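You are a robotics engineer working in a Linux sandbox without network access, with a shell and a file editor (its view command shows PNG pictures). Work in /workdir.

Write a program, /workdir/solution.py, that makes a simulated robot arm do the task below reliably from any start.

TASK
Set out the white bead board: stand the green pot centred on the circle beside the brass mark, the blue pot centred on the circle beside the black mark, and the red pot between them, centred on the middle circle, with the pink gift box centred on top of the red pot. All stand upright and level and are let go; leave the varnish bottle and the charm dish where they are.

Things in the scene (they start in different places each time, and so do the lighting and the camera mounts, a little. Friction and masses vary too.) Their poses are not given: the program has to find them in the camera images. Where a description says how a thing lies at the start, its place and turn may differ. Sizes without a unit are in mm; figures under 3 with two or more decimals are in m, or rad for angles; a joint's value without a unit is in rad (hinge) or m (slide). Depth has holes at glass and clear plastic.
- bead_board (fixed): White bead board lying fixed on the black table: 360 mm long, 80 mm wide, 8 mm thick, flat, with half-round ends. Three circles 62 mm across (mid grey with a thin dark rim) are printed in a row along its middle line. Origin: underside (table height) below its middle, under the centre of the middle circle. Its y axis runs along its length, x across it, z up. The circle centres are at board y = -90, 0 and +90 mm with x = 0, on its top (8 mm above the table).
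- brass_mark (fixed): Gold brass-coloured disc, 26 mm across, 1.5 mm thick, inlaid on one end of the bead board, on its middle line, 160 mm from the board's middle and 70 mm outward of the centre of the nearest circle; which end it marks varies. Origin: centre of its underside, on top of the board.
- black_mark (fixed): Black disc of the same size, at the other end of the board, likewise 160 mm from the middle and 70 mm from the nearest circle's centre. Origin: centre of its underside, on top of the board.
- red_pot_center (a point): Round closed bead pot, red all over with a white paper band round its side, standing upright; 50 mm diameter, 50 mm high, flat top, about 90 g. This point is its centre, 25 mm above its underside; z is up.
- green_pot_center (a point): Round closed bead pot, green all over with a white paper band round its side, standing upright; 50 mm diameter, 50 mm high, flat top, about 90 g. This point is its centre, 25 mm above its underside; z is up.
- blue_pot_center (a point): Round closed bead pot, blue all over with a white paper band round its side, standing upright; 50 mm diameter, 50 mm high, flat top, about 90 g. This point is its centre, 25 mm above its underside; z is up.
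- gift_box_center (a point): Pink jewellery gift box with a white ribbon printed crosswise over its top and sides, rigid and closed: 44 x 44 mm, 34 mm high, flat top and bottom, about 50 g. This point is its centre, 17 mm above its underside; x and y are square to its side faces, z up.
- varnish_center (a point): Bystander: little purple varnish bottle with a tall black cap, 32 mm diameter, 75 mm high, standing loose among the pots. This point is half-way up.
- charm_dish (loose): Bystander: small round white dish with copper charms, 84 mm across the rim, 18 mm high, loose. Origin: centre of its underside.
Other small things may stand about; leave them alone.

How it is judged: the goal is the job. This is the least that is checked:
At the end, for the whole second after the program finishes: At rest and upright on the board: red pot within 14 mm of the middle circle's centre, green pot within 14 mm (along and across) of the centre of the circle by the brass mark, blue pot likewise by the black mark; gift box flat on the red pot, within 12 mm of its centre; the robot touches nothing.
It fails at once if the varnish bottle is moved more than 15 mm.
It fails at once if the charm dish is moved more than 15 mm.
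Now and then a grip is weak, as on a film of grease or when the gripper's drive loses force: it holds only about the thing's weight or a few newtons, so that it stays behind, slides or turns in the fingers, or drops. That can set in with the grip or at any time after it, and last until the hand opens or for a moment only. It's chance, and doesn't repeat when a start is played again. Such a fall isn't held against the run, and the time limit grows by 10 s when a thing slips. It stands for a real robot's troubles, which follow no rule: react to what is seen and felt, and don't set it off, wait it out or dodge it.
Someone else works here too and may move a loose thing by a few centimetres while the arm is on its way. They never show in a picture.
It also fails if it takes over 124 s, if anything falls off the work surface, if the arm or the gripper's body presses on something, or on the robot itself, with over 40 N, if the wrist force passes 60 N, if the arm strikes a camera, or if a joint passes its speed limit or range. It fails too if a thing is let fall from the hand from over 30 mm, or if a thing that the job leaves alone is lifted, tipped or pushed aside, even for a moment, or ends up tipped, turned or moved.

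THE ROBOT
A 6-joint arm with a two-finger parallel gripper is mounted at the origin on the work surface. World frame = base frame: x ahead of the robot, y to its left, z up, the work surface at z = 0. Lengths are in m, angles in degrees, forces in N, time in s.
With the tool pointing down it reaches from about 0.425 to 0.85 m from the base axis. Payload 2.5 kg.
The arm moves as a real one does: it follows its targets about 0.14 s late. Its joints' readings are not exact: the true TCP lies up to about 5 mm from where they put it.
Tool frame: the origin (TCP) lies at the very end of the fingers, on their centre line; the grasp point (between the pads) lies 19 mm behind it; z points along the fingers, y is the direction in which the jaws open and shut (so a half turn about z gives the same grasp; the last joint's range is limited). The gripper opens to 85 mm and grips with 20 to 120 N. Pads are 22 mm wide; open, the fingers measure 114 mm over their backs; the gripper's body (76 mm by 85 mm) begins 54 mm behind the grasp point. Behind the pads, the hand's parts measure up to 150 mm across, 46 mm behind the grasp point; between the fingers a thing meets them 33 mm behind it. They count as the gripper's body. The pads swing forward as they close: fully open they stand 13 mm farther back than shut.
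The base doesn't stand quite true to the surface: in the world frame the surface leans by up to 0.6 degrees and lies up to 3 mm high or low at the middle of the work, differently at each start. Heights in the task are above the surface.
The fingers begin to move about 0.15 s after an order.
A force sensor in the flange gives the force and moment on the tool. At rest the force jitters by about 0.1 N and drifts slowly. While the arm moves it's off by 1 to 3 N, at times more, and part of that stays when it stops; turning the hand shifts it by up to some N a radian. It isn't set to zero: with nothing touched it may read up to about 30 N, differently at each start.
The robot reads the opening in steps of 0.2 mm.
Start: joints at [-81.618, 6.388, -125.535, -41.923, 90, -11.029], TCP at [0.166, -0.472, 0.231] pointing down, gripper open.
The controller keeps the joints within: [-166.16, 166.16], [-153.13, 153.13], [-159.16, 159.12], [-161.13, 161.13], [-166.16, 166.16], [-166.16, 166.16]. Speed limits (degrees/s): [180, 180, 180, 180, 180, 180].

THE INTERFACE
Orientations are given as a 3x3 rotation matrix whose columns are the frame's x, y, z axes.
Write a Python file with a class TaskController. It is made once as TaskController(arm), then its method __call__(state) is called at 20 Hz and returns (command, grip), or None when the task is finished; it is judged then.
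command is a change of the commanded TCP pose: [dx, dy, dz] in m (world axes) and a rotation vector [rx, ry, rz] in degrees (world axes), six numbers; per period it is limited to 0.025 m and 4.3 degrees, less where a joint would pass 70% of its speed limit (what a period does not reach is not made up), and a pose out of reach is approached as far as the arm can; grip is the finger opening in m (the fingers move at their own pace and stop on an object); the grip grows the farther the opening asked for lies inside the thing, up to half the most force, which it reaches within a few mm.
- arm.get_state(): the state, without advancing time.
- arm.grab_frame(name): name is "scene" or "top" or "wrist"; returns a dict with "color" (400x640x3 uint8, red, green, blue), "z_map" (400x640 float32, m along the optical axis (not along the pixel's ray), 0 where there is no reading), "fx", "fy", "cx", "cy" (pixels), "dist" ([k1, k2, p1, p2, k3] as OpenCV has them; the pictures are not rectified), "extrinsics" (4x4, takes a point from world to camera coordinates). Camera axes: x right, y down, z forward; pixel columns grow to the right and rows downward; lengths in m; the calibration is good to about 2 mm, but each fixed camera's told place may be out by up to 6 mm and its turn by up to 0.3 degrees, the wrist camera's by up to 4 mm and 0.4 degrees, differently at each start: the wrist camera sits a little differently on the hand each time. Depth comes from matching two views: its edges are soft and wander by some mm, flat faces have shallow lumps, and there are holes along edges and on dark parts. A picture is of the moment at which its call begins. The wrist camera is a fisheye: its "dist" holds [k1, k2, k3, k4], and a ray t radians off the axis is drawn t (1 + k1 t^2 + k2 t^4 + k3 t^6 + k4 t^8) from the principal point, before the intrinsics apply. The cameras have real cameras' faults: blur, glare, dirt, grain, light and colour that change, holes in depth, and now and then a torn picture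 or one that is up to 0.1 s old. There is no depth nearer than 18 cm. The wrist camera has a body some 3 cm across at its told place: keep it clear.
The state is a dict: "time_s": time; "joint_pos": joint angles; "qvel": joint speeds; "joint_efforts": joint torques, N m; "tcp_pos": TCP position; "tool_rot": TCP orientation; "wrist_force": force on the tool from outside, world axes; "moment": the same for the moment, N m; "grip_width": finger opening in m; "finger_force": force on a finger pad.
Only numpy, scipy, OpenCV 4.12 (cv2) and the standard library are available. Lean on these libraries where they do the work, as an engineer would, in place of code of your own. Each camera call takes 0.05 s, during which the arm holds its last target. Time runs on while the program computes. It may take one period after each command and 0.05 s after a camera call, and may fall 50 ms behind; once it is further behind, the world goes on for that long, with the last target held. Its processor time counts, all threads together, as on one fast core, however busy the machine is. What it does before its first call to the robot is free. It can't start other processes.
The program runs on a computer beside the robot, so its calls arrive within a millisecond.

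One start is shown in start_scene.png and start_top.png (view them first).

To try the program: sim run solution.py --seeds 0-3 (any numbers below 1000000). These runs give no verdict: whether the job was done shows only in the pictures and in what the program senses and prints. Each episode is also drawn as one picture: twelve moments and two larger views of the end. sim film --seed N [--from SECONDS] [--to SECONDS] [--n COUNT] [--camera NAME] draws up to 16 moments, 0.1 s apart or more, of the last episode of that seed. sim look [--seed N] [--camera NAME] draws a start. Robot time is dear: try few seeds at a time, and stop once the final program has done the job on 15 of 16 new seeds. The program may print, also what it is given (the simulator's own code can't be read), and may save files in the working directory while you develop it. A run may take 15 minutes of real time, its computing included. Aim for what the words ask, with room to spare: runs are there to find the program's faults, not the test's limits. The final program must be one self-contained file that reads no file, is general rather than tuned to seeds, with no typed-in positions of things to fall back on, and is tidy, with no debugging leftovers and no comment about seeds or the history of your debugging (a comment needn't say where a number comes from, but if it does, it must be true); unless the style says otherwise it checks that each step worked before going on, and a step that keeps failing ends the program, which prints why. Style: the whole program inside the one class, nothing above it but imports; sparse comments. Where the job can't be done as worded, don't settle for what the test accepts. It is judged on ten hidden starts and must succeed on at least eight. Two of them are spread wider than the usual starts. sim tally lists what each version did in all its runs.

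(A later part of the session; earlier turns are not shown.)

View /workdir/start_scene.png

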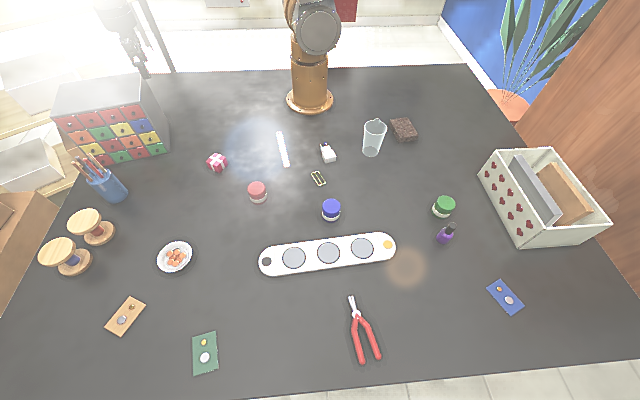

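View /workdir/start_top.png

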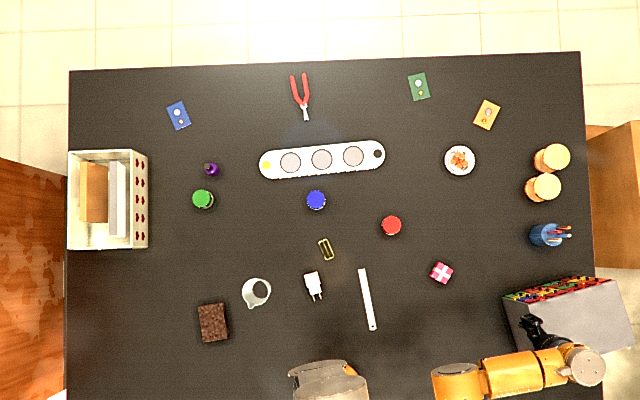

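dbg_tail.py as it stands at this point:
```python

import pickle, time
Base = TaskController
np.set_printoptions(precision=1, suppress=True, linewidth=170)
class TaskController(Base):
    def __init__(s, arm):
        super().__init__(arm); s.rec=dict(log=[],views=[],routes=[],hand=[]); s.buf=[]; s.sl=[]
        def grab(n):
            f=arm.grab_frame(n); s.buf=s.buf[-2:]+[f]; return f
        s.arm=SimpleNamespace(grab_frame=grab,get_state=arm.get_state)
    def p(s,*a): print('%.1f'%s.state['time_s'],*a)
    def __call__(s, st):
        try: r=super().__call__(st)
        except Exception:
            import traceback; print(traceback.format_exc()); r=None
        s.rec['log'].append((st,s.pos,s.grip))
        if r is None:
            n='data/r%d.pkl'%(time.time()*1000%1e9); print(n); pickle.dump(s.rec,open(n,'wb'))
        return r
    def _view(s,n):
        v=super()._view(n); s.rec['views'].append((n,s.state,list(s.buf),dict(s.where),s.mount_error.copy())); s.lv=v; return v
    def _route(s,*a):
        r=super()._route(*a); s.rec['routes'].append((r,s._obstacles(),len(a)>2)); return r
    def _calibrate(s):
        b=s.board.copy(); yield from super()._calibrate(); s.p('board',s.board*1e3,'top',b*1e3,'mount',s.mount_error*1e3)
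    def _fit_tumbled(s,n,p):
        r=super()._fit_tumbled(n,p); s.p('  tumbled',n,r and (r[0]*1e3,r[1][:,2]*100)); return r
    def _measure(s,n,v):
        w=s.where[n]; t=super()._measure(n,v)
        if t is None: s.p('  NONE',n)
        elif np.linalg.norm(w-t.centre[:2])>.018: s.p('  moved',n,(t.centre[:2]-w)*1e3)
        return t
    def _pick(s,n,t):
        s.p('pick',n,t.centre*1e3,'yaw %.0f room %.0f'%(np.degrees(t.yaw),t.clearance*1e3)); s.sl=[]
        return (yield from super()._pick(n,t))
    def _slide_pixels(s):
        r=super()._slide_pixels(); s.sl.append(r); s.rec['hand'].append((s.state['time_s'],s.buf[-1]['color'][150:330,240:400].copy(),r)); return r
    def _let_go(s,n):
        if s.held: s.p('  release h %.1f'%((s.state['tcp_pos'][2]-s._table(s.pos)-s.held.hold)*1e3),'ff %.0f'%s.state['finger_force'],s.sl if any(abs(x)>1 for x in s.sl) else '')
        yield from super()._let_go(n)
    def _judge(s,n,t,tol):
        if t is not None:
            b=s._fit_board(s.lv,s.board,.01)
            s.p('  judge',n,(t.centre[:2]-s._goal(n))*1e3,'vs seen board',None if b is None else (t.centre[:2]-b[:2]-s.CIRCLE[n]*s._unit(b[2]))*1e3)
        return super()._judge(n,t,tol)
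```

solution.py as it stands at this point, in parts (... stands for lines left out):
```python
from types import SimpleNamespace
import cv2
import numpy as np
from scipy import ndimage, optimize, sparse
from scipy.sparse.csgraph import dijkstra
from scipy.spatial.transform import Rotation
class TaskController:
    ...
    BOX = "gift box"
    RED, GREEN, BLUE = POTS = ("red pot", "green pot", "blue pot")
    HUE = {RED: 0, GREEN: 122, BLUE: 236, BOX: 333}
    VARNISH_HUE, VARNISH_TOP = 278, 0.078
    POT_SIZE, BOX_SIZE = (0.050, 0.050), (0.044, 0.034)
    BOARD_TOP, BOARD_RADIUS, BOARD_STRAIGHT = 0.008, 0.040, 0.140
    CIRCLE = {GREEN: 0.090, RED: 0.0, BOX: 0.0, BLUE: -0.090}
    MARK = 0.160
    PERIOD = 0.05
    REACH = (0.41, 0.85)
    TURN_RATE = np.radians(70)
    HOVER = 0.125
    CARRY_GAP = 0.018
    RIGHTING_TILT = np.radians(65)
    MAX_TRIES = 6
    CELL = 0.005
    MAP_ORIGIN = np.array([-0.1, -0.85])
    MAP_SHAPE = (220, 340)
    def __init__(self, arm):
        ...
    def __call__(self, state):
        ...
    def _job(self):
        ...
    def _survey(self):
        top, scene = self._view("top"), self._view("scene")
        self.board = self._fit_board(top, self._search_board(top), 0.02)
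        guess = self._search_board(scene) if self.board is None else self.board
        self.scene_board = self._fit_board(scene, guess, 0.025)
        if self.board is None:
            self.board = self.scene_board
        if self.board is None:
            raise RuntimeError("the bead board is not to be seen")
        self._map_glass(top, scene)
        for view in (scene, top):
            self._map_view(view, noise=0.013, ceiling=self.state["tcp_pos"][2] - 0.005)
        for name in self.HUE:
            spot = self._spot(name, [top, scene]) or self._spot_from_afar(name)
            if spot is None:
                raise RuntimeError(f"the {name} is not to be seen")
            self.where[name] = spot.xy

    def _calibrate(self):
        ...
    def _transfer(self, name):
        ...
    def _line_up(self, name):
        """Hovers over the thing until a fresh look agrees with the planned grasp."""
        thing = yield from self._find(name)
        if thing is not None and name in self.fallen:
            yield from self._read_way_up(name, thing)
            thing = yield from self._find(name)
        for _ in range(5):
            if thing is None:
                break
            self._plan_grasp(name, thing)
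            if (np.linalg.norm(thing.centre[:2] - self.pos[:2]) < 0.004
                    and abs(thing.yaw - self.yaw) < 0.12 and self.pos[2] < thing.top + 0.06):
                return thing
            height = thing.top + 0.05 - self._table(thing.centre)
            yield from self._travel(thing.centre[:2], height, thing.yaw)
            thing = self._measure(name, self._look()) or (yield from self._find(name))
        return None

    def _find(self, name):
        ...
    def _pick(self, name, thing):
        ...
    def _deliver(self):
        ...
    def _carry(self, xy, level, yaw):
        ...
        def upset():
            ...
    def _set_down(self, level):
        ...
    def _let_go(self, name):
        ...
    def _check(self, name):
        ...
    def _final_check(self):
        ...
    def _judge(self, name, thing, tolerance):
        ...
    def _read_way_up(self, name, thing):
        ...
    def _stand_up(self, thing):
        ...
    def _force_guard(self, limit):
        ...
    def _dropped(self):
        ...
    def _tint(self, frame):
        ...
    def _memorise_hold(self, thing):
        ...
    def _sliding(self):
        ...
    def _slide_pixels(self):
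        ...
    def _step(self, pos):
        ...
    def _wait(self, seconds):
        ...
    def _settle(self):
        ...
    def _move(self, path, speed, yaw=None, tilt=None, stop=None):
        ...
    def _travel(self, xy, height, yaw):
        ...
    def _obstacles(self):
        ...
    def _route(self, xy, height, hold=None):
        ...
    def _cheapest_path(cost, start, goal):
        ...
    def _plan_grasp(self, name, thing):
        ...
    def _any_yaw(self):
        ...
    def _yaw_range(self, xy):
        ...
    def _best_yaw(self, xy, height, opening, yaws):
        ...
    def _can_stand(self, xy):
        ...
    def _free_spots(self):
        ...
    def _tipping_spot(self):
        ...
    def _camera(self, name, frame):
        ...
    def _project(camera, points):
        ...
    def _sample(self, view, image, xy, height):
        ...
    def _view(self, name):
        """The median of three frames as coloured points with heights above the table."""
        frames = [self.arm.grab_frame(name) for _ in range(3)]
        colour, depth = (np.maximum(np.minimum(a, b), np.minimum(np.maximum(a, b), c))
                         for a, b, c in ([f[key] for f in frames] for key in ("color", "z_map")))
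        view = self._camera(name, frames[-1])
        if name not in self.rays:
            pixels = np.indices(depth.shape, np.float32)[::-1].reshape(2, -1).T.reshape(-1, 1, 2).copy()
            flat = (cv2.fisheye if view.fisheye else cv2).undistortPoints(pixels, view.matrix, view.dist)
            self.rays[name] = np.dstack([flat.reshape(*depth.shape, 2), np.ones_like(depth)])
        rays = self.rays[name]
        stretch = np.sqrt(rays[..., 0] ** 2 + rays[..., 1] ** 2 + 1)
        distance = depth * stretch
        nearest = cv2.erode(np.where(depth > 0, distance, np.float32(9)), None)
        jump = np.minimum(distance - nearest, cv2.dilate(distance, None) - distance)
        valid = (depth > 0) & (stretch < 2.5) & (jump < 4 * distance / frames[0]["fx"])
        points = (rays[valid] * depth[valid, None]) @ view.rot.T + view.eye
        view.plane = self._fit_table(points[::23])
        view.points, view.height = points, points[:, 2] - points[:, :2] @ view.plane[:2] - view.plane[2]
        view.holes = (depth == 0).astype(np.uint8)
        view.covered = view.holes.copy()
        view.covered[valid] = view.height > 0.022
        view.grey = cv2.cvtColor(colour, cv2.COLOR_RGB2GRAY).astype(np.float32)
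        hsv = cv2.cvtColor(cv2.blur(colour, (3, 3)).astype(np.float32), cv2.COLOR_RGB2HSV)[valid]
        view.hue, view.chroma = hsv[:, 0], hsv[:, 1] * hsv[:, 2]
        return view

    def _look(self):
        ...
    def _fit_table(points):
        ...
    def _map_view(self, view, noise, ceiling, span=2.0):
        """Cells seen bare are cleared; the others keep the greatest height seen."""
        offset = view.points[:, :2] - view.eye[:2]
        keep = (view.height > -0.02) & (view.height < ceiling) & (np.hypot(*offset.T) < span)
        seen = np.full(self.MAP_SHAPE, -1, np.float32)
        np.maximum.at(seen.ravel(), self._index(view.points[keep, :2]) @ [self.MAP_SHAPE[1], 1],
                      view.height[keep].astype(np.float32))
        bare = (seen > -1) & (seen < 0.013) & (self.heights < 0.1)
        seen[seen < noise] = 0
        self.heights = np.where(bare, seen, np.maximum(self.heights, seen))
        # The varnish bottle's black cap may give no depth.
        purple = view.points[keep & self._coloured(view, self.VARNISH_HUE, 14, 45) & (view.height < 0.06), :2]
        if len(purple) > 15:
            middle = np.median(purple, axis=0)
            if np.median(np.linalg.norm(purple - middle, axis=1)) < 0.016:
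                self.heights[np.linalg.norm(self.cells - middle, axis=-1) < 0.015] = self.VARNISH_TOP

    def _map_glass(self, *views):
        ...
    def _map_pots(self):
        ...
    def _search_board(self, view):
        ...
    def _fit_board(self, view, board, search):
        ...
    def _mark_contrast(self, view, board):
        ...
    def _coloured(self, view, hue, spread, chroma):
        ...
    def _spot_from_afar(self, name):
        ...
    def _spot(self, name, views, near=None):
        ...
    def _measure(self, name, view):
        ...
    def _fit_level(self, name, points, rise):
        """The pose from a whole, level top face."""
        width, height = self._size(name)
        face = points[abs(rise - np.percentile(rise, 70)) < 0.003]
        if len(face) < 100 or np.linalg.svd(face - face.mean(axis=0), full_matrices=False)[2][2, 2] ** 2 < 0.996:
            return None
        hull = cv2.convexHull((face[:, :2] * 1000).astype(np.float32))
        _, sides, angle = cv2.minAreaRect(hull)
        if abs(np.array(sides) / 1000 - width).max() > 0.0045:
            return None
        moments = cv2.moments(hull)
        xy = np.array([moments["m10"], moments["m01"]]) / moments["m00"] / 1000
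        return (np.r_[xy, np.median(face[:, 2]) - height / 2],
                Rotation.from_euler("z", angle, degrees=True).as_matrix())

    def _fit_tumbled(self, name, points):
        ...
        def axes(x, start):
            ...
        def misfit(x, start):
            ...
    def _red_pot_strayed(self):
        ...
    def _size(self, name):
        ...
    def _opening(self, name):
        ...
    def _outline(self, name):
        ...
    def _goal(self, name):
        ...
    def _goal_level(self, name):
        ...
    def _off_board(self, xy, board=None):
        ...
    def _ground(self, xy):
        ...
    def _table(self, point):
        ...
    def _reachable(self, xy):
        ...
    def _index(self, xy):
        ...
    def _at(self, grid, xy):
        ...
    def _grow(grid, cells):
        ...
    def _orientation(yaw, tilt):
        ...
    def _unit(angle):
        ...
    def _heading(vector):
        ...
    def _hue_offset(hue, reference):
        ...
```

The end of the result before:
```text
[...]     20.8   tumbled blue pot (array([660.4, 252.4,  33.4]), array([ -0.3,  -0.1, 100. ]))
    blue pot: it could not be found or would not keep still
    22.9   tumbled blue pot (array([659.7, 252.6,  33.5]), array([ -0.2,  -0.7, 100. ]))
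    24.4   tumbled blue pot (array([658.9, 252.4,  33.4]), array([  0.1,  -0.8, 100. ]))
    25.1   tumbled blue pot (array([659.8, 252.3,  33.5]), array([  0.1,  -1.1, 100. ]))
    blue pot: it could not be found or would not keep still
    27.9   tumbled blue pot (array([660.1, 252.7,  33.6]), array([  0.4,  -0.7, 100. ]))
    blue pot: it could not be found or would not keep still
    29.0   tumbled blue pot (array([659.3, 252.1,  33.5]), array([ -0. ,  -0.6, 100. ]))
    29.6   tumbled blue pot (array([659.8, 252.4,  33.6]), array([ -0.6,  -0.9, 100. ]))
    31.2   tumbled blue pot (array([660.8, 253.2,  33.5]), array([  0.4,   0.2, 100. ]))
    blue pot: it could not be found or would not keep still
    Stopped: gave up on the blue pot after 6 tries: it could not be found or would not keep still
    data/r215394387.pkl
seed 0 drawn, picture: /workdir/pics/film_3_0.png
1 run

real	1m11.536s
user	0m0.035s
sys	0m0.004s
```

```bash
cd /workdir; ls -la data; wc -l solution.py; cat > off0.py <<'E'
import pickle,cv2,numpy as np,glob
from types import SimpleNamespace as N
from solution import TaskController as T
np.set_printoptions(precision=3,suppress=True,linewidth=170)
log,fr=pickle.load(open('data/probe.pkl','rb'))
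d=pickle.load(open(glob.glob('data/cap*')[0],'rb'))
cur={n:d[n][0] for n in('top','scene')}
c=T(N(grab_frame=lambda n:cur[n]));c.state=d['st'];c._survey();print(c.where,c.scene_board)
def mp(): return cv2.resize(cv2.applyColorMap(np.clip(c._obstacles()[::-1,::-1]*2550,0,255).astype('u1'),2),None,fx=2.5,fy=2.5,interpolation=0)
M=[mp()]
fl=c._fit_level
def f2(n,p,r):
    face=p[abs(r-np.percentile(r,70))<.003];print('   ',len(face),cv2.minAreaRect((face[:,:2]*1e3).astype('f4'))[1],np.linalg.svd(face-face.mean(0),full_matrices=False)[2][2]);return fl(n,p,r)
c._fit_level=f2
for i in (0,1,2,5,7,8):
    c.state,cur['wrist']=fr[i];v=c._look();M.append(mp())
    for n in c.HUE:
        s=c._spot(n,[v],c.where[n]);print(i,n,s)
        t=c._measure(n,v);print('   ',t and t.centre)
cv2.imwrite('m.png',np.vstack([np.hstack(M[:2]),np.hstack([M[3],M[6]])]))
E
python3 off0.py
```

View /workdir/m.png

View /workdir/pics/film_3_0.png

```text
total 106116
drwxr-xr-x 2 agent agent     4096 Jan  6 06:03 .
drwxr-xr-x 4 agent agent     4096 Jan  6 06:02 ..
-rw-r--r-- 1 agent agent 16132314 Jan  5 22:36 cap_1799188572918.pkl
-rw-r--r-- 1 agent agent 25410090 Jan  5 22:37 probe.pkl
-rw-r--r-- 1 agent agent 67108864 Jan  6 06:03 r215394387.pkl
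890 solution.py
{'red pot': array([ 0.398, -0.213]), 'green pot': array([ 0.333, -0.287]), 'blue pot': array([0.655, 0.251]), 'gift box': array([0.46 , 0.052])} [0.616 0.    1.277]
0 red pot namespace(cost=np.float64(0.5715228132373306), xy=array([ 0.404, -0.216]), top=np.float64(0.05020214741624866))
    467 (46.01643753051758, 47.12651443481445) [-0.008 -0.002  1.   ]
    [ 0.403 -0.216  0.03 ]
0 green pot namespace(cost=np.float64(3.0357242898657844), xy=array([ 0.339, -0.288]), top=np.float64(0.050208045931433624))
    343 (46.2127685546875, 44.745967864990234) [-0.006  0.007  1.   ]
    [ 0.337 -0.289  0.03 ]
0 blue pot namespace(cost=np.float64(0.5665189713100597), xy=array([0.658, 0.245]), top=np.float64(0.04996681370230201))
    164 (47.70140838623047, 42.69843673706055) [-0.006  0.011  1.   ]
    [0.658 0.248 0.035]
0 gift box namespace(cost=np.float64(1.062191640032913), xy=array([0.461, 0.043]), top=np.float64(0.033896682022632026))
    325 (42.15021514892578, 45.216548919677734) [-0.003 -0.002  1.   ]
    [0.459 0.044 0.025]
1 red pot None
    None
1 green pot None
    None
1 blue pot namespace(cost=np.float64(0.36457307590147425), xy=array([0.659, 0.246]), top=np.float64(0.04995091514199738))
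    501 (46.05558776855469, 44.358882904052734) [-0.003 -0.011  1.   ]
    [0.659 0.249 0.035]
1 gift box namespace(cost=np.float64(1.50318984110536), xy=array([0.46 , 0.047]), top=np.float64(0.03397629216122014))
    570 (42.552730560302734, 44.050148010253906) [-0.008 -0.016  1.   ]
    [0.458 0.047 0.024]
2 red pot namespace(cost=np.float64(1.5263978606898816), xy=array([ 0.406, -0.204]), top=np.float64(0.049831592490127835))
    169 (46.23754119873047, 28.89397621154785) [0.014 0.058 0.998]
    [ 0.403 -0.214  0.031]
2 green pot None
    None
2 blue pot None
    None
2 gift box namespace(cost=np.float64(2.031318911753806), xy=array([0.468, 0.048]), top=np.float64(0.03376004972072365))
    796 (43.62041473388672, 45.5618896484375) [ 0.007 -0.009  1.   ]
    [0.46  0.047 0.024]
5 red pot namespace(cost=np.float64(0.4969640379982539), xy=array([ 0.404, -0.21 ]), top=np.float64(0.04976673233354505))
    396 (46.92532730102539, 45.7834358215332) [0.009 0.009 1.   ]
    [ 0.401 -0.212  0.028]
5 green pot namespace(cost=np.float64(1.2018241841719466), xy=array([ 0.34 , -0.281]), top=np.float64(0.04978543196083519))
    204 (45.03874969482422, 42.34288024902344) [0.009 0.025 1.   ]
    [ 0.336 -0.286  0.027]
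5 blue pot None
    None
5 gift box namespace(cost=np.float64(1.821663243479242), xy=array([0.458, 0.047]), top=np.float64(0.034157431906082086))
    1407 (43.02560806274414, 44.526695251464844) [-0.006 -0.014  1.   ]
    [0.457 0.047 0.024]
7 red pot namespace(cost=np.float64(0.6072307549701504), xy=array([ 0.403, -0.217]), top=np.float64(0.05009313655321166))
    1395 (47.46160125732422, 45.54554748535156) [ 0.003 -0.     1.   ]
    [ 0.402 -0.217  0.03 ]
7 green pot namespace(cost=np.float64(0.8422853244835135), xy=array([ 0.34 , -0.287]), top=np.float64(0.050002821165057595))
    810 (47.43281555175781, 45.3353385925293) [ 0.009 -0.001  1.   ]
    [ 0.336 -0.29   0.03 ]
7 blue pot None
    None
7 gift box namespace(cost=np.float64(2.2304326071607607), xy=array([0.455, 0.038]), top=np.float64(0.03403586833351578))
    433 (34.52259063720703, 56.50806427001953) [ 0.002 -0.014  1.   ]
    [0.458 0.044 0.023]
8 red pot namespace(cost=np.float64(6.568346135111891), xy=array([ 0.402, -0.218]), top=np.float64(0.041110641782167175))
    67 (24.66299819946289, 51.905059814453125) [0.152 0.134 0.979]
    [ 0.402 -0.218  0.029]
8 green pot namespace(cost=np.float64(9.808055766936574), xy=array([ 0.35 , -0.278]), top=np.float64(0.04718117908781396))
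    144 (11.947484016418457, 42.26592254638672) [-0.11  -0.08   0.991]
    [ 0.336 -0.29   0.042]
8 blue pot None
    None
8 gift box None
    None
```

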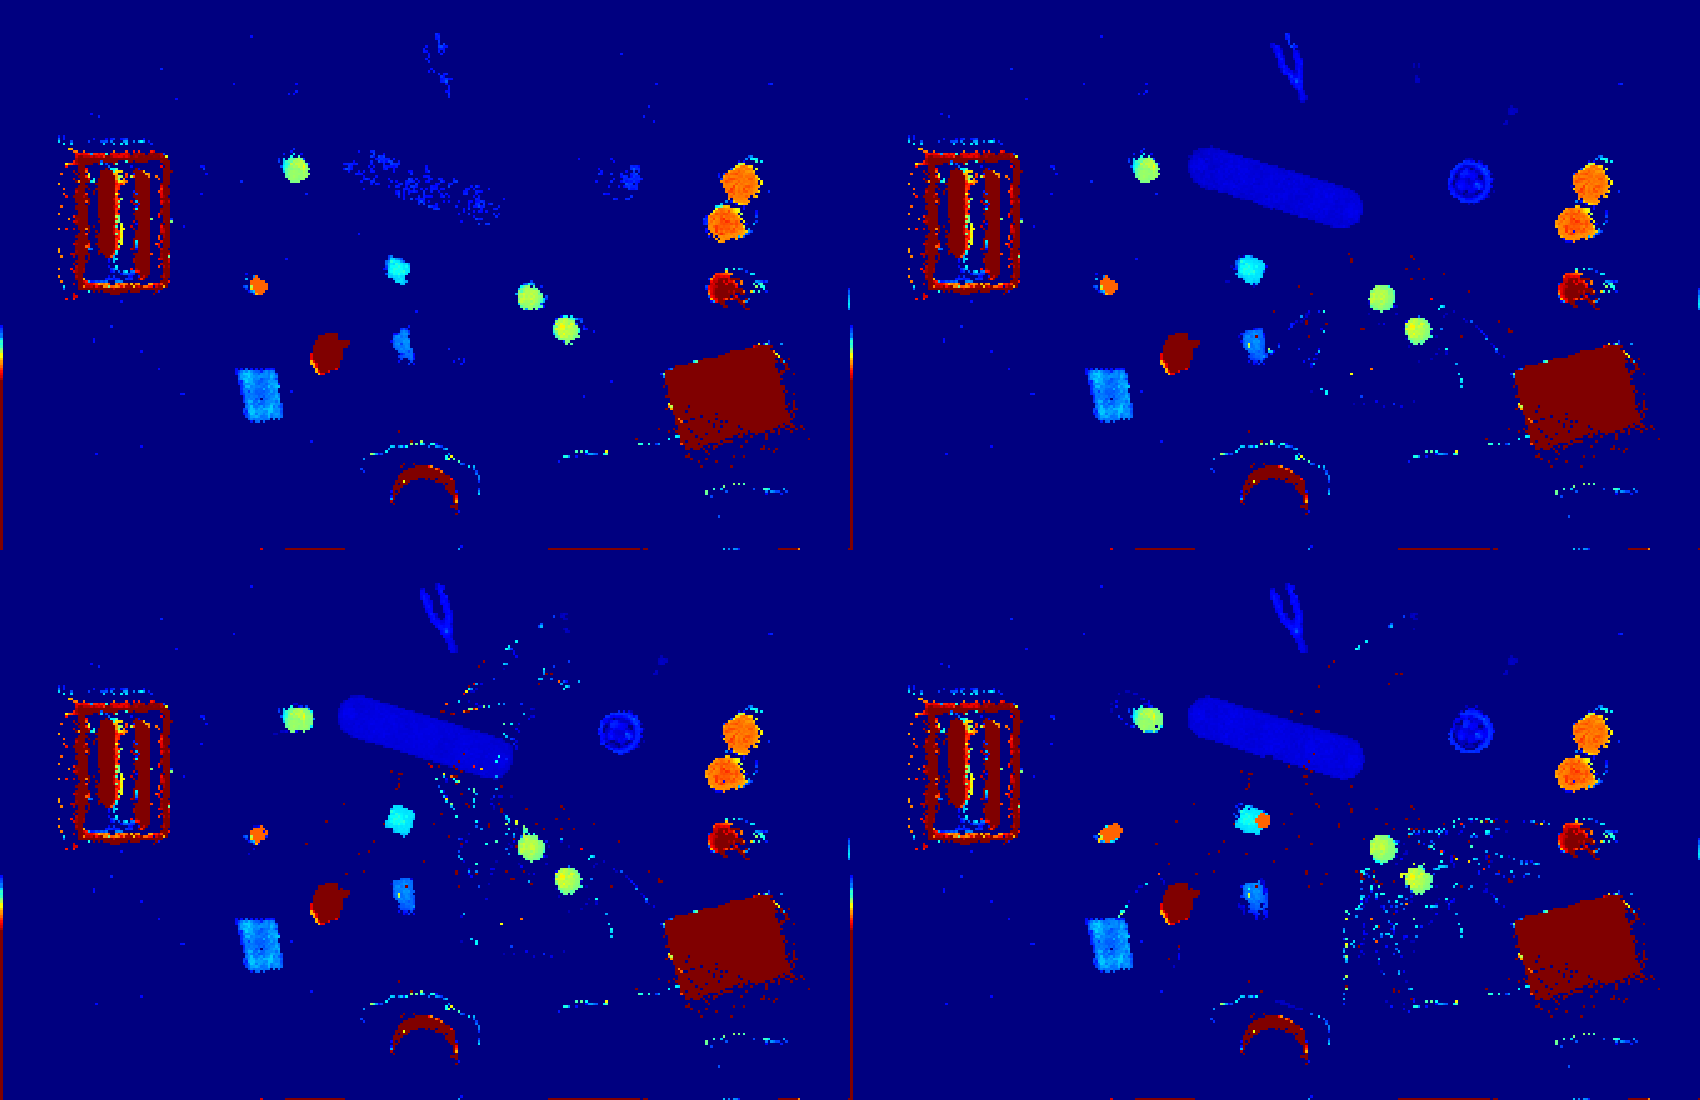

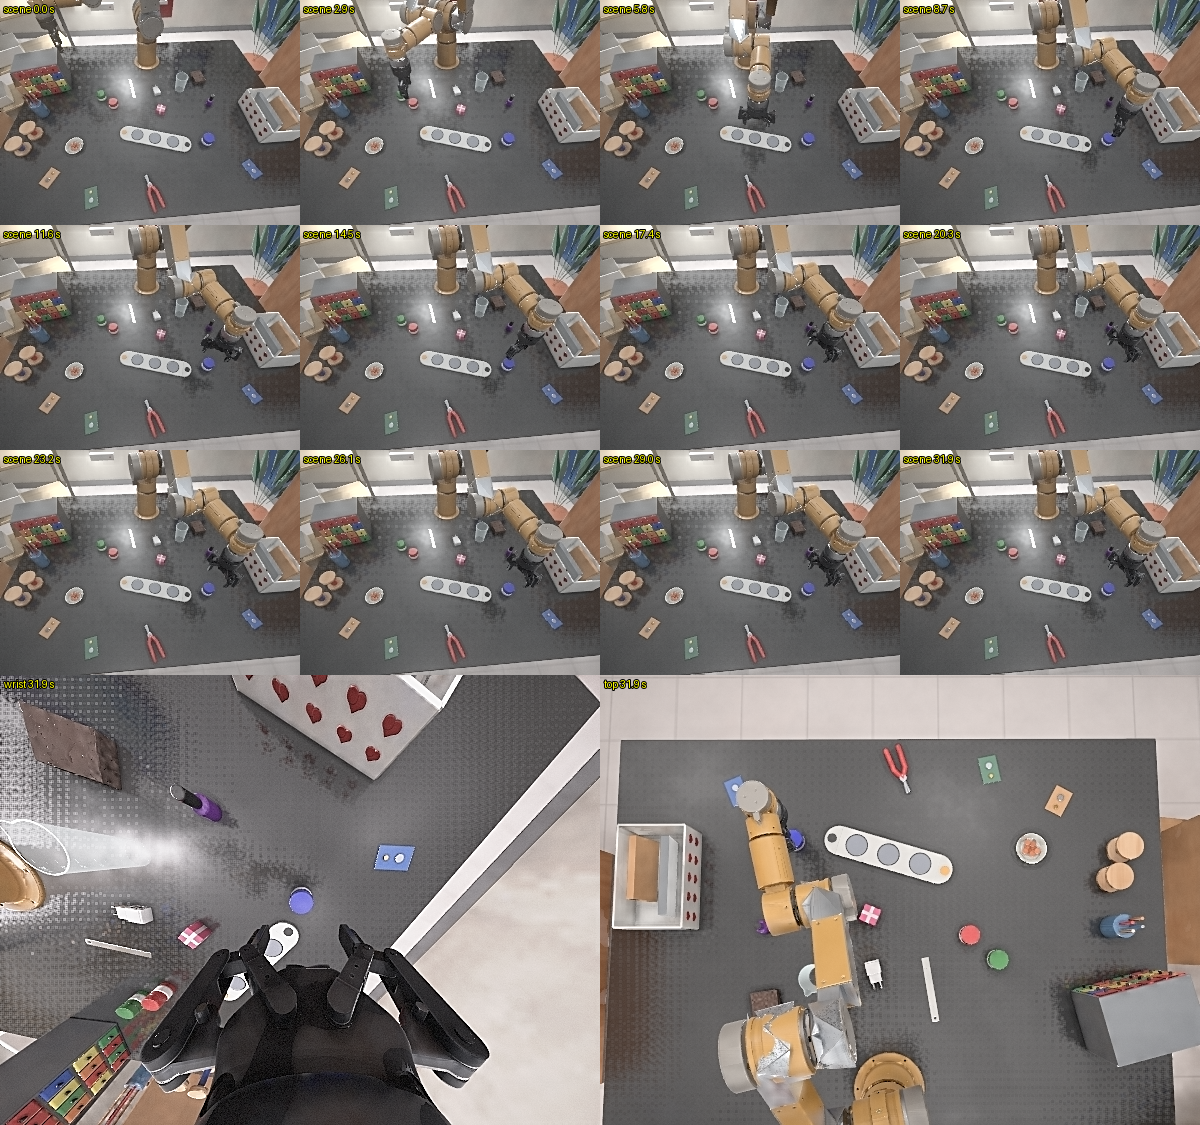

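```bash
cd /workdir; rm data/r2*; cat > ed.py <<'E'
def sub(*pairs,f='solution.py'):
    s=open(f).read()
    for a,b in zip(pairs[::2],pairs[1::2]):
        assert s.count(a)==1,(s.count(a),a); s=s.replace(a,b)
    open(f,'w').write(s)
E
python3 - <<'E'
from ed import sub
sub('''(jump < 4 * distance / frames[0]["fx"])
''','''(jump < 4 * distance / frames[0]["fx"])
        view.holes = (depth == 0).astype(np.uint8)
        if view.fisheye:  # Depth smears round the outline of the hand, which is too near to be measured.
            blind = cv2.erode(view.holes, np.ones((9, 9), np.uint8))
            valid &= cv2.dilate(blind, np.ones((21, 21), np.uint8)) == 0
''','''        view.holes = (depth == 0).astype(np.uint8)
        view.covered''','''        view.covered''',
'''        bare = (seen > -1) & (seen < 0.013) & (self.heights < 0.1)
        seen[seen < noise] = 0
''','''        bare = (seen > -1) & (seen < 0.013)
        seen = np.minimum(seen, ndimage.rank_filter(seen, -3, size=3))
        seen[seen < noise] = 0
''','''            if np.median(np.linalg.norm(purple - middle, axis=1)) < 0.016:
''','''            others = view.points[(view.height > 0.014) & (view.chroma > 45), :2]
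            own, total = ((np.linalg.norm(xy - middle, axis=1) < 0.022).sum() for xy in (purple, others))
            if own > max(10, total / 2):
''','''        for name in self.HUE:
            spot = self._spot(name, [top''','''        self.fixtures = np.maximum(self.fixtures, self.heights * (self.heights > 0.095))
        for name in self.HUE:
            spot = self._spot(name, [top''',
'''/ 1000 - width).max() > 0.0045''','''/ 1000 + 0.002 - width).max() > 0.005''')
sub("s.rec['views'].append((n,s.state,list(s.buf),dict(s.where),s.mount_error.copy()))","s.views.append((n,s.state,list(s.buf),dict(s.where),s.mount_error.copy()))",
"s.buf=[];","s.buf=[]; s.views=[];",
"pickle.dump(s.rec,open(n,'wb'))","pickle.dump(s.rec,open(n,'wb'))\n            for i in range(0,len(s.views),10): pickle.dump(s.views[i:i+10],open(n+'.v%02d'%(i//10),'wb'))",f='dbg_tail.py')
E
python3 off0.py >/dev/null; cat solution.py dbg_tail.py > dbg.py
```

View /workdir/m.png

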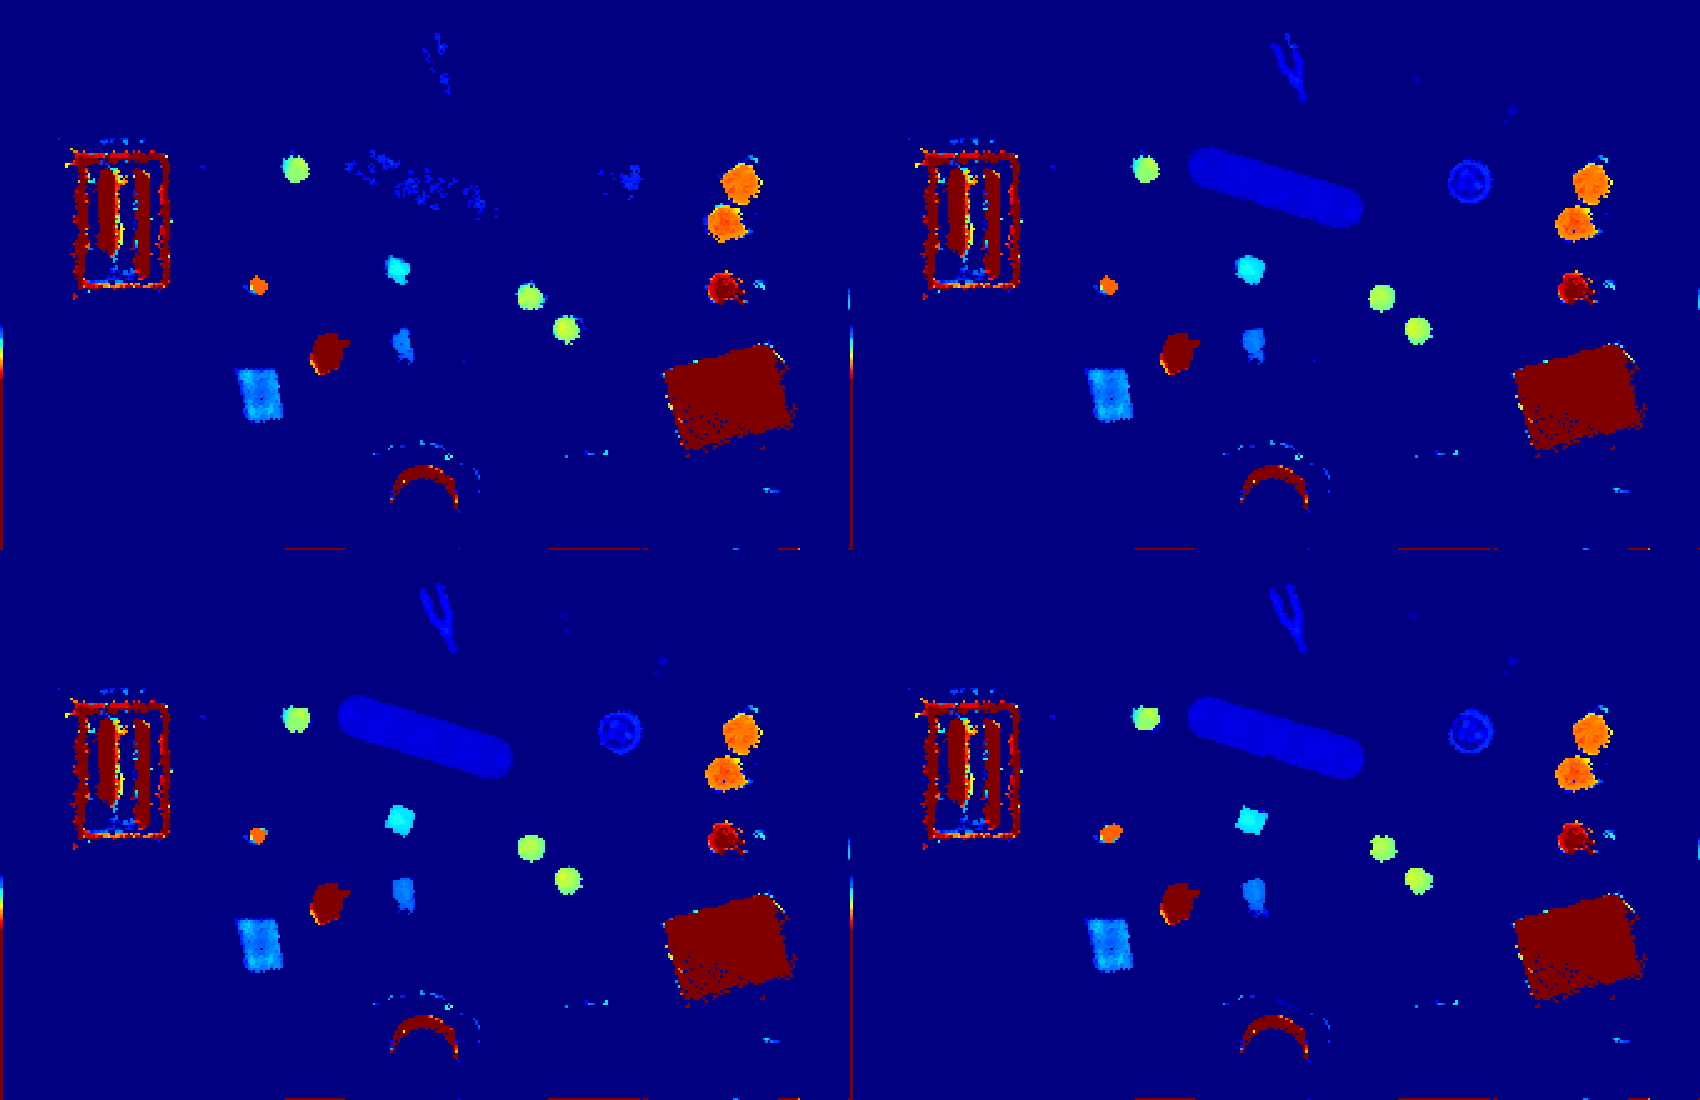

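```bash
cd /workdir; python3 - <<'E'
from ed import sub
sub('''        for _ in range(5):
            if thing is None:''','''        for looks in range(5):
            if thing is None:''','''            if (np.linalg.norm(thing.centre[:2] - self.pos[:2]) < 0.004
                    and abs(thing.yaw - self.yaw) < 0.12 and self.pos[2] < thing.top + 0.06):
''','''            if looks and np.linalg.norm(thing.centre[:2] - self.pos[:2]) < 0.004 and abs(thing.yaw - self.yaw) < 0.25:
''')
E
cat solution.py dbg_tail.py > dbg.py; time sim run dbg.py --seeds 0-1
```

```text
seed 0: ran (51.05 s, 0.5 s of it while the program computed)
  peaks (forces smoothed over 0.04 s; joint_speed as a share of its limit): {'wrist_N': 10.53, 'joint_speed': 0.39}
  printed:
    7.2 board [ 623.5   -1.1 4414.4] top [ 625.5    2.5 1276.5] mount [-1.4  0.3  0. ]
    9.3 pick blue pot [659.8 253.2  33.4] yaw 73 room 30
    15.1   release h 9.4 ff 62 
    16.4   judge blue pot [ 2.  -1.2] vs seen board [ 2.2 -1.6]
    19.0 pick red pot [ 402.5 -215.8   30.1] yaw 73 room 30
    25.8   release h 9.2 ff 63 
    27.2   judge red pot [ 3.  -0.3] vs seen board [ 2.7 -0.2]
    29.9 pick green pot [ 337.2 -289.1   29.7] yaw 55 room 30
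    36.7   release h 9.3 ff 63 
    38.1   judge green pot [ 2.6 -1.2] vs seen board [ 1.9 -0.3]
    40.2 pick gift box [458.7  48.   23.7] yaw 66 room 30
    46.2   release h 58.0 ff 66 
    47.5   judge gift box [ 2.9 -0.4] vs seen board [ 5.6 -0.6]
    49.4   judge green pot [ 2.  -0.6] vs seen board [ 1.9 -0.4]
    49.4   judge blue pot [ 1.7 -4. ] vs seen board [ 1.5 -3.8]
    49.4   judge gift box [ 2.3 -1.2] vs seen board [ 5.1 -1.3]
    The board is set out.
    data/r215833351.pkl
seed 1: ran (54.84 s, 0.39 s of it while the program computed)
  peaks (forces smoothed over 0.04 s; joint_speed as a share of its limit): {'wrist_N': 12.68, 'joint_speed': 0.38}
  printed:
    7.4 board [ 560.4  125.3 1832.6] top [ 552.   136.9 1841.2] mount [-0.9 -3.1  0. ]
    9.3 pick green pot [417.7 113.2  27.6] yaw 105 room 30
    15.0   release h 7.6 ff 62 
    16.4   judge green pot [2.4 0.6] vs seen board [2.5 0.4]
    19.3 pick red pot [ 450.7 -285.4   27.9] yaw 69 room 30
    26.8   release h 10.4 ff 62 
    28.2   judge red pot [1.8 0.5] vs seen board [1.5 0.6]
    30.7 pick blue pot [355.3 410.7  28.3] yaw 129 room 30
    38.7   release h 7.7 ff 63 
    40.1   judge blue pot [2.6 0.3] vs seen board [1.9 0.6]
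    42.6 pick gift box [484.  365.9  19.8] yaw 124 room 30
    49.8   release h 57.9 ff 66 
    51.2   judge gift box [2.8 0.4] vs seen board [4.1 1. ]
    53.3   judge green pot [ 3.5 -1.5] vs seen board [ 3.2 -1.1]
    53.3   judge blue pot [2.6 0.2] vs seen board [2.4 0.7]
    53.3   judge gift box [ 3.  -0.2] vs seen board [4.6 0.8]
    The board is set out.
    data/r215842328.pkl
seed 0 drawn, picture: /workdir/pics/film_5_0.png
seed 1 drawn, picture: /workdir/pics/film_5_1.png
2 run

real	1m19.368s
user	0m0.028s
sys	0m0.000s
```

```bash
cd /workdir; python3 -c "
import pickle,numpy as np,cv2
np.set_printoptions(precision=1,suppress=True,linewidth=200)
r=pickle.load(open('data/r215833351.pkl','rb'))
for i,(s,p,g) in enumerate(r['log']):
  t=s['time_s']
  if 18.8<t<27.3 and (i%2==0 or 25.4<t<26.2): print(round(t,2),p*1e3,s['tcp_pos']*1e3,s['tool_rot'][:2,2]*57.3,s['wrist_force'],round(s['grip_width']*1e3,1))
h=[x[1][...,::-1] for x in r['hand']][::2][:16]
cv2.imwrite('m.png',np.vstack([np.hstack(h[:8]),np.hstack(h[-8:])]))
"
```

View /workdir/pics/film_5_0.png

```text
18.89 [ 402.5 -215.7  105.2] [ 401.5 -215.   104.3] [-0.2  0.2] [-1.9 -4.9 -8.8] 76.0
18.99 [ 402.5 -215.7  105.2] [ 402.2 -215.7  105.1] [0. 0.] [-2.6 -5.  -8.8] 76.0
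19.24 [ 402.3 -215.8  101.9] [ 402.  -215.7  104.9] [-0.  0.] [-2.8 -4.2 -8.6] 76.0
19.34 [ 402.4 -215.8   94.3] [ 402.1 -215.8  104.1] [ 0. -0.] [-3.  -4.6 -9. ] 76.0
19.44 [ 402.4 -215.8   83.4] [ 402.2 -216.    99.7] [ 0. -0.] [-2.7 -4.2 -8.3] 76.0
19.54 [ 402.5 -215.8   73.6] [ 402.1 -216.    90.9] [-0. -0.] [-2.4 -4.7 -7.8] 76.0
19.64 [ 402.5 -215.8   68.1] [ 401.9 -215.8   80. ] [-0.1  0.1] [-2.9 -3.7 -8.5] 76.0
19.74 [ 402.5 -215.8   66.3] [ 401.3 -215.3   70.9] [-0.2  0.2] [-3.3 -4.5 -8.9] 76.0
19.84 [ 402.5 -215.8   62.6] [ 401.  -215.1   66.2] [-0.3  0.2] [-2.9 -4.4 -9.4] 76.0
19.94 [ 402.5 -215.8   56.8] [ 401.5 -215.5   64.4] [-0.1  0.1] [-2.9 -4.4 -8.1] 76.0
20.04 [ 402.5 -215.8   50.9] [ 402.  -215.9   60.5] [-0.1  0. ] [-3.1 -4.2 -7.9] 76.0
20.14 [ 402.5 -215.8   45. ] [ 401.8 -215.7   54.5] [-0.1  0. ] [-2.5 -5.  -8.6] 76.0
20.24 [ 402.5 -215.8   39.1] [ 401.8 -215.7   48.5] [-0.1  0.1] [-3.  -4.7 -8.7] 76.0
20.34 [ 402.5 -215.8   33.2] [ 401.8 -215.8   42.5] [-0.1  0.1] [-2.5 -5.1 -8.5] 76.0
20.44 [ 402.5 -215.8   27.3] [ 401.8 -215.8   36.7] [-0.1  0.1] [-2.2 -4.  -8.2] 76.0
20.54 [ 402.5 -215.8   21.5] [ 401.8 -215.8   30.8] [-0.1  0. ] [-2.5 -4.4 -8.1] 76.0
20.64 [ 402.5 -215.8   17.8] [ 401.8 -215.8   25. ] [-0.1  0. ] [-2.  -5.2 -9. ] 76.0
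20.74 [ 402.5 -215.8   17.1] [ 401.6 -215.6   19.5] [-0.2  0.1] [-3.4 -4.6 -9. ] 76.0
20.84 [ 402.5 -215.8   17.1] [ 401.6 -215.4   16.5] [-0.2  0.1] [-2.6 -5.  -8.6] 76.0
20.94 [ 402.5 -215.8   17.1] [ 401.8 -215.6   16.2] [-0.1  0.1] [-3.  -4.8 -8.8] 76.0
21.04 [ 402.5 -215.8   17.1] [ 402.  -215.7   16.4] [-0.1  0. ] [-2.8 -4.5 -8.4] 70.3
21.14 [ 402.5 -215.8   17.1] [ 402.  -215.7   16.4] [-0.1  0. ] [-2.9 -4.3 -8.2] 55.9
21.24 [ 402.5 -215.8   17.1] [ 402.3 -215.9   16.7] [-0. -0.] [-3.6 -4.  -1.8] 48.4
21.34 [ 402.5 -215.8   17.1] [ 402.3 -215.9   16.8] [-0. -0.] [-2.7 -4.3 -6.6] 48.4
21.44 [ 402.5 -215.8   18. ] [ 402.3 -215.9   16.7] [-0. -0.] [-3.5 -3.6 -4. ] 48.4
21.59 [ 402.5 -215.8   22.7] [ 402.3 -215.9   16.7] [-0. -0.] [-3.6 -3.7 -3.4] 48.4
21.69 [ 402.5 -215.8   30.2] [ 401.5 -215.3   17.1] [-0.2  0.1] [ -3.3  -4.1 -10.4] 48.4
21.79 [ 402.5 -215.8   35. ] [ 401.3 -215.1   22.6] [-0.3  0.2] [ -2.7  -3.6 -10.1] 48.4
21.89 [ 402.5 -215.8   35.9] [ 402.  -215.7   30.3] [-0.1  0. ] [ -2.4  -5.2 -10.1] 48.4
21.99 [ 403.6 -214.8   35.9] [ 402.3 -215.9   34.6] [-0. -0.] [-2.8 -4.5 -9.5] 48.4
22.14 [ 409.1 -209.8   35.6] [ 401.9 -215.4   34.8] [-0.1  0. ] [ -2.5  -4.8 -10.3] 48.4
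22.24 [ 418.8 -200.4   35.4] [ 403.5 -212.5   34.2] [-0.3  0.1] [-4.1 -4.8 -9.8] 48.4
22.39 [ 430.5 -187.    35.4] [ 414.6 -202.8   34.2] [-0.2  0.1] [ -2.1  -3.2 -10.3] 48.4
22.49 [ 440.9 -172.4   35.4] [ 421.6 -195.5   33.9] [-0.2  0.1] [ -4.   -5.5 -10.3] 48.4
22.59 [ 450.3 -157.1   35.4] [ 432.  -182.9   34.1] [-0.2  0.1] [-3.9 -5.  -9.2] 48.4
22.74 [ 458.9 -141.4   35.4] [ 444.1 -164.9   34.1] [-0.2  0.1] [-3.7 -5.7 -9. ] 48.4
22.84 [ 467.3 -125.6   35.4] [ 451.5 -152.4   34.1] [-0.2  0.1] [ -2.   -4.5 -10. ] 48.4
22.99 [ 475.8 -109.9   35.4] [ 463.4 -130.3   34.2] [-0.2  0.1] [ -2.8  -2.6 -10.1] 48.4
23.09 [484.8 -94.4  35.4] [ 468.8 -120.5   34. ] [-0.2  0.1] [ -3.9  -5.6 -10. ] 48.4
23.19 [494.1 -79.7  37.8] [ 476.8 -106.1   34.2] [-0.2  0.1] [ -4.7  -4.8 -10.4] 48.4
23.34 [503.9 -66.6  44.7] [487.7 -87.5  34.6] [-0.2  0.1] [ -2.8  -5.3 -10.1] 48.4
23.44 [516.  -53.4  44.7] [494.6 -75.9  37.6] [-0.4  0.1] [ -3.6  -3.8 -10.5] 48.4
23.59 [529.7 -41.8  44.9] [511.1 -57.8  43.6] [-0.1  0.1] [-0.  -3.  -9.2] 48.4
23.69 [544.5 -31.8  45. ] [519.2 -50.   43.9] [-0.2  0. ] [-5.6 -6.1 -9.4] 48.4
23.79 [560.2 -23.3  45. ] [532.2 -39.8  44.3] [-0.1  0. ] [-2.4 -4.  -9.3] 48.4
23.94 [576.6 -16.1  45.2] [550.5 -28.2  44.6] [-0.1  0. ] [-2.6 -5.  -9.3] 48.4
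24.04 [593.5 -10.1  45.5] [562.7 -21.4  43.8] [-0.2  0.1] [ -4.3  -3.8 -10.7] 48.4
24.19 [609.2  -5.2  46. ] [586.2 -12.1  44.6] [-0.1  0. ] [-1.6 -4.  -9.8] 48.4
24.29 [619.2  -2.3  46.4] [596.5  -8.5  44. ] [-0.3  0. ] [ -3.3  -5.3 -10.5] 48.4
24.39 [623.5  -1.1  46.6] [609.2  -4.5  44.6] [-0.2  0. ] [ -3.3  -4.1 -10.1] 48.4
24.54 [623.5  -1.1  46.6] [619.4  -1.5  45. ] [-0.2  0. ] [-2.9 -4.2 -9.6] 48.4
24.64 [623.5  -1.1  46.6] [621.3  -0.9  45. ] [-0.2  0.1] [-3.  -4.1 -9.9] 48.4
24.74 [622.7  -1.   45.3] [621.9  -0.9  45.3] [-0.2  0.1] [-3.8 -4.7 -9.8] 48.4
24.84 [623.5  -1.1  43.8] [622.3  -0.9  45.4] [-0.2  0. ] [-2.9 -4.2 -9.5] 48.4
24.94 [623.5  -1.1  40.8] [623.   -0.8  44.7] [-0.1  0. ] [ -3.1  -4.2 -10.3] 48.4
25.04 [623.5  -1.1  37.8] [624.1  -0.9  43.2] [0. 0.] [ -2.7  -5.1 -10. ] 48.4
25.14 [623.5  -1.1  34.8] [623.9  -0.8  40. ] [-0.  0.] [-2.8 -4.8 -9.6] 48.4
25.24 [623.5  -1.1  31.8] [624.   -0.8  37. ] [0. 0.] [-2.5 -5.5 -9.3] 48.4
25.34 [623.5  -1.1  28.8] [624.2  -0.8  34.2] [0. 0.] [-3.1 -4.3 -9.8] 48.4
25.44 [623.5  -1.1  27.4] [624.3  -0.8  31.3] [0.1 0. ] [-2.6 -4.2 -9.8] 48.4
25.49 [623.5  -1.1  26.7] [624.2  -0.8  29.9] [0. 0.] [-2.1 -4.1 -9.3] 48.4
25.54 [623.5  -1.1  26. ] [624.1  -0.8  28.7] [0. 0.] [-2.8 -4.6 -9.6] 48.4
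25.59 [623.5  -1.1  25.3] [624.2  -0.8  28. ] [0. 0.] [-2.2 -4.7 -9.5] 48.4
25.64 [623.5  -1.1  24.6] [624.3  -0.8  27.4] [0.1 0. ] [-2.7 -4.2 -9.6] 48.4
25.69 [623.5  -1.1  23.9] [624.4  -0.9  26.8] [0.1 0. ] [-3.  -4.6 -9. ] 48.4
25.74 [623.5  -1.1  23.2] [624.8  -0.9  26.6] [0.2 0. ] [-3.6 -4.1 -6.4] 48.4
25.79 [623.5  -1.1  26.6] [625.3  -0.9  26.6] [ 0.3 -0. ] [-5.5 -4.3 -1.9] 48.4
25.84 [623.5  -1.1  26.6] [625.9  -1.   26.6] [ 0.4 -0. ] [-7.  -4.   2.4] 48.4
25.89 [623.5  -1.1  26.6] [626.   -1.   26.6] [ 0.4 -0. ] [-5.1 -3.7 -0.9] 48.4
25.94 [623.5  -1.1  26.6] [625.9  -1.   26.7] [ 0.4 -0. ] [-1.7 -4.4 -7.1] 48.4
25.99 [623.5  -1.1  26.6] [625.6  -1.   26.7] [ 0.3 -0. ] [-2.6 -4.7 -7.8] 48.4
26.04 [623.5  -1.1  26.6] [625.1  -1.   26.5] [ 0.2 -0. ] [-2.9 -4.5 -8. ] 54.4
26.09 [623.5  -1.1  26.6] [625.   -0.9  26.5] [0.1 0. ] [-2.6 -4.6 -8.2] 61.6
26.14 [623.5  -1.1  26.6] [624.9  -0.9  26.7] [0.1 0. ] [-2.4 -4.6 -8.6] 68.6
26.19 [623.5  -1.1  28.2] [624.7  -0.9  26.7] [0.1 0. ] [-2.9 -4.5 -8.5] 75.1
26.24 [623.5  -1.1  31.5] [624.7  -0.9  26.8] [0.1 0. ] [-2.9 -4.7 -8.4] 76.0
26.34 [623.5  -1.1  43. ] [623.9  -0.8  27.6] [-0.  0.] [-2.6 -5.  -9.8] 76.0
26.44 [623.5  -1.1  61. ] [623.5  -0.7  33.9] [-0.1  0. ] [-2.3 -5.1 -9.9] 76.0
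26.54 [623.5  -1.1  80.7] [623.8  -0.8  47.5] [-0.  0.] [ -2.3  -4.1 -10.3] 76.0
26.64 [623.5  -1.1 100.4] [624.4  -0.9  66.2] [0.1 0. ] [-2.8 -3.5 -9.1] 76.0
26.74 [623.5  -1.1 115.2] [624.8  -0.9  86.3] [ 0.2 -0. ] [-3.1 -5.  -9.1] 76.0
26.84 [623.5  -1.1 123.4] [624.4  -0.8 104.6] [ 0.2 -0. ] [-4.8 -4.6 -8.6] 76.0
26.94 [623.5  -1.1 125. ] [624.5  -0.8 118.2] [ 0.2 -0. ] [-2.7 -4.  -8.1] 76.0
27.04 [623.5  -1.1 125. ] [624.6  -0.8 124.8] [ 0.2 -0. ] [-2.5 -4.7 -7.9] 76.0
27.14 [623.5  -1.1 125. ] [623.8  -0.7 124.8] [0. 0.] [-2.4 -4.8 -9.4] 76.0
```

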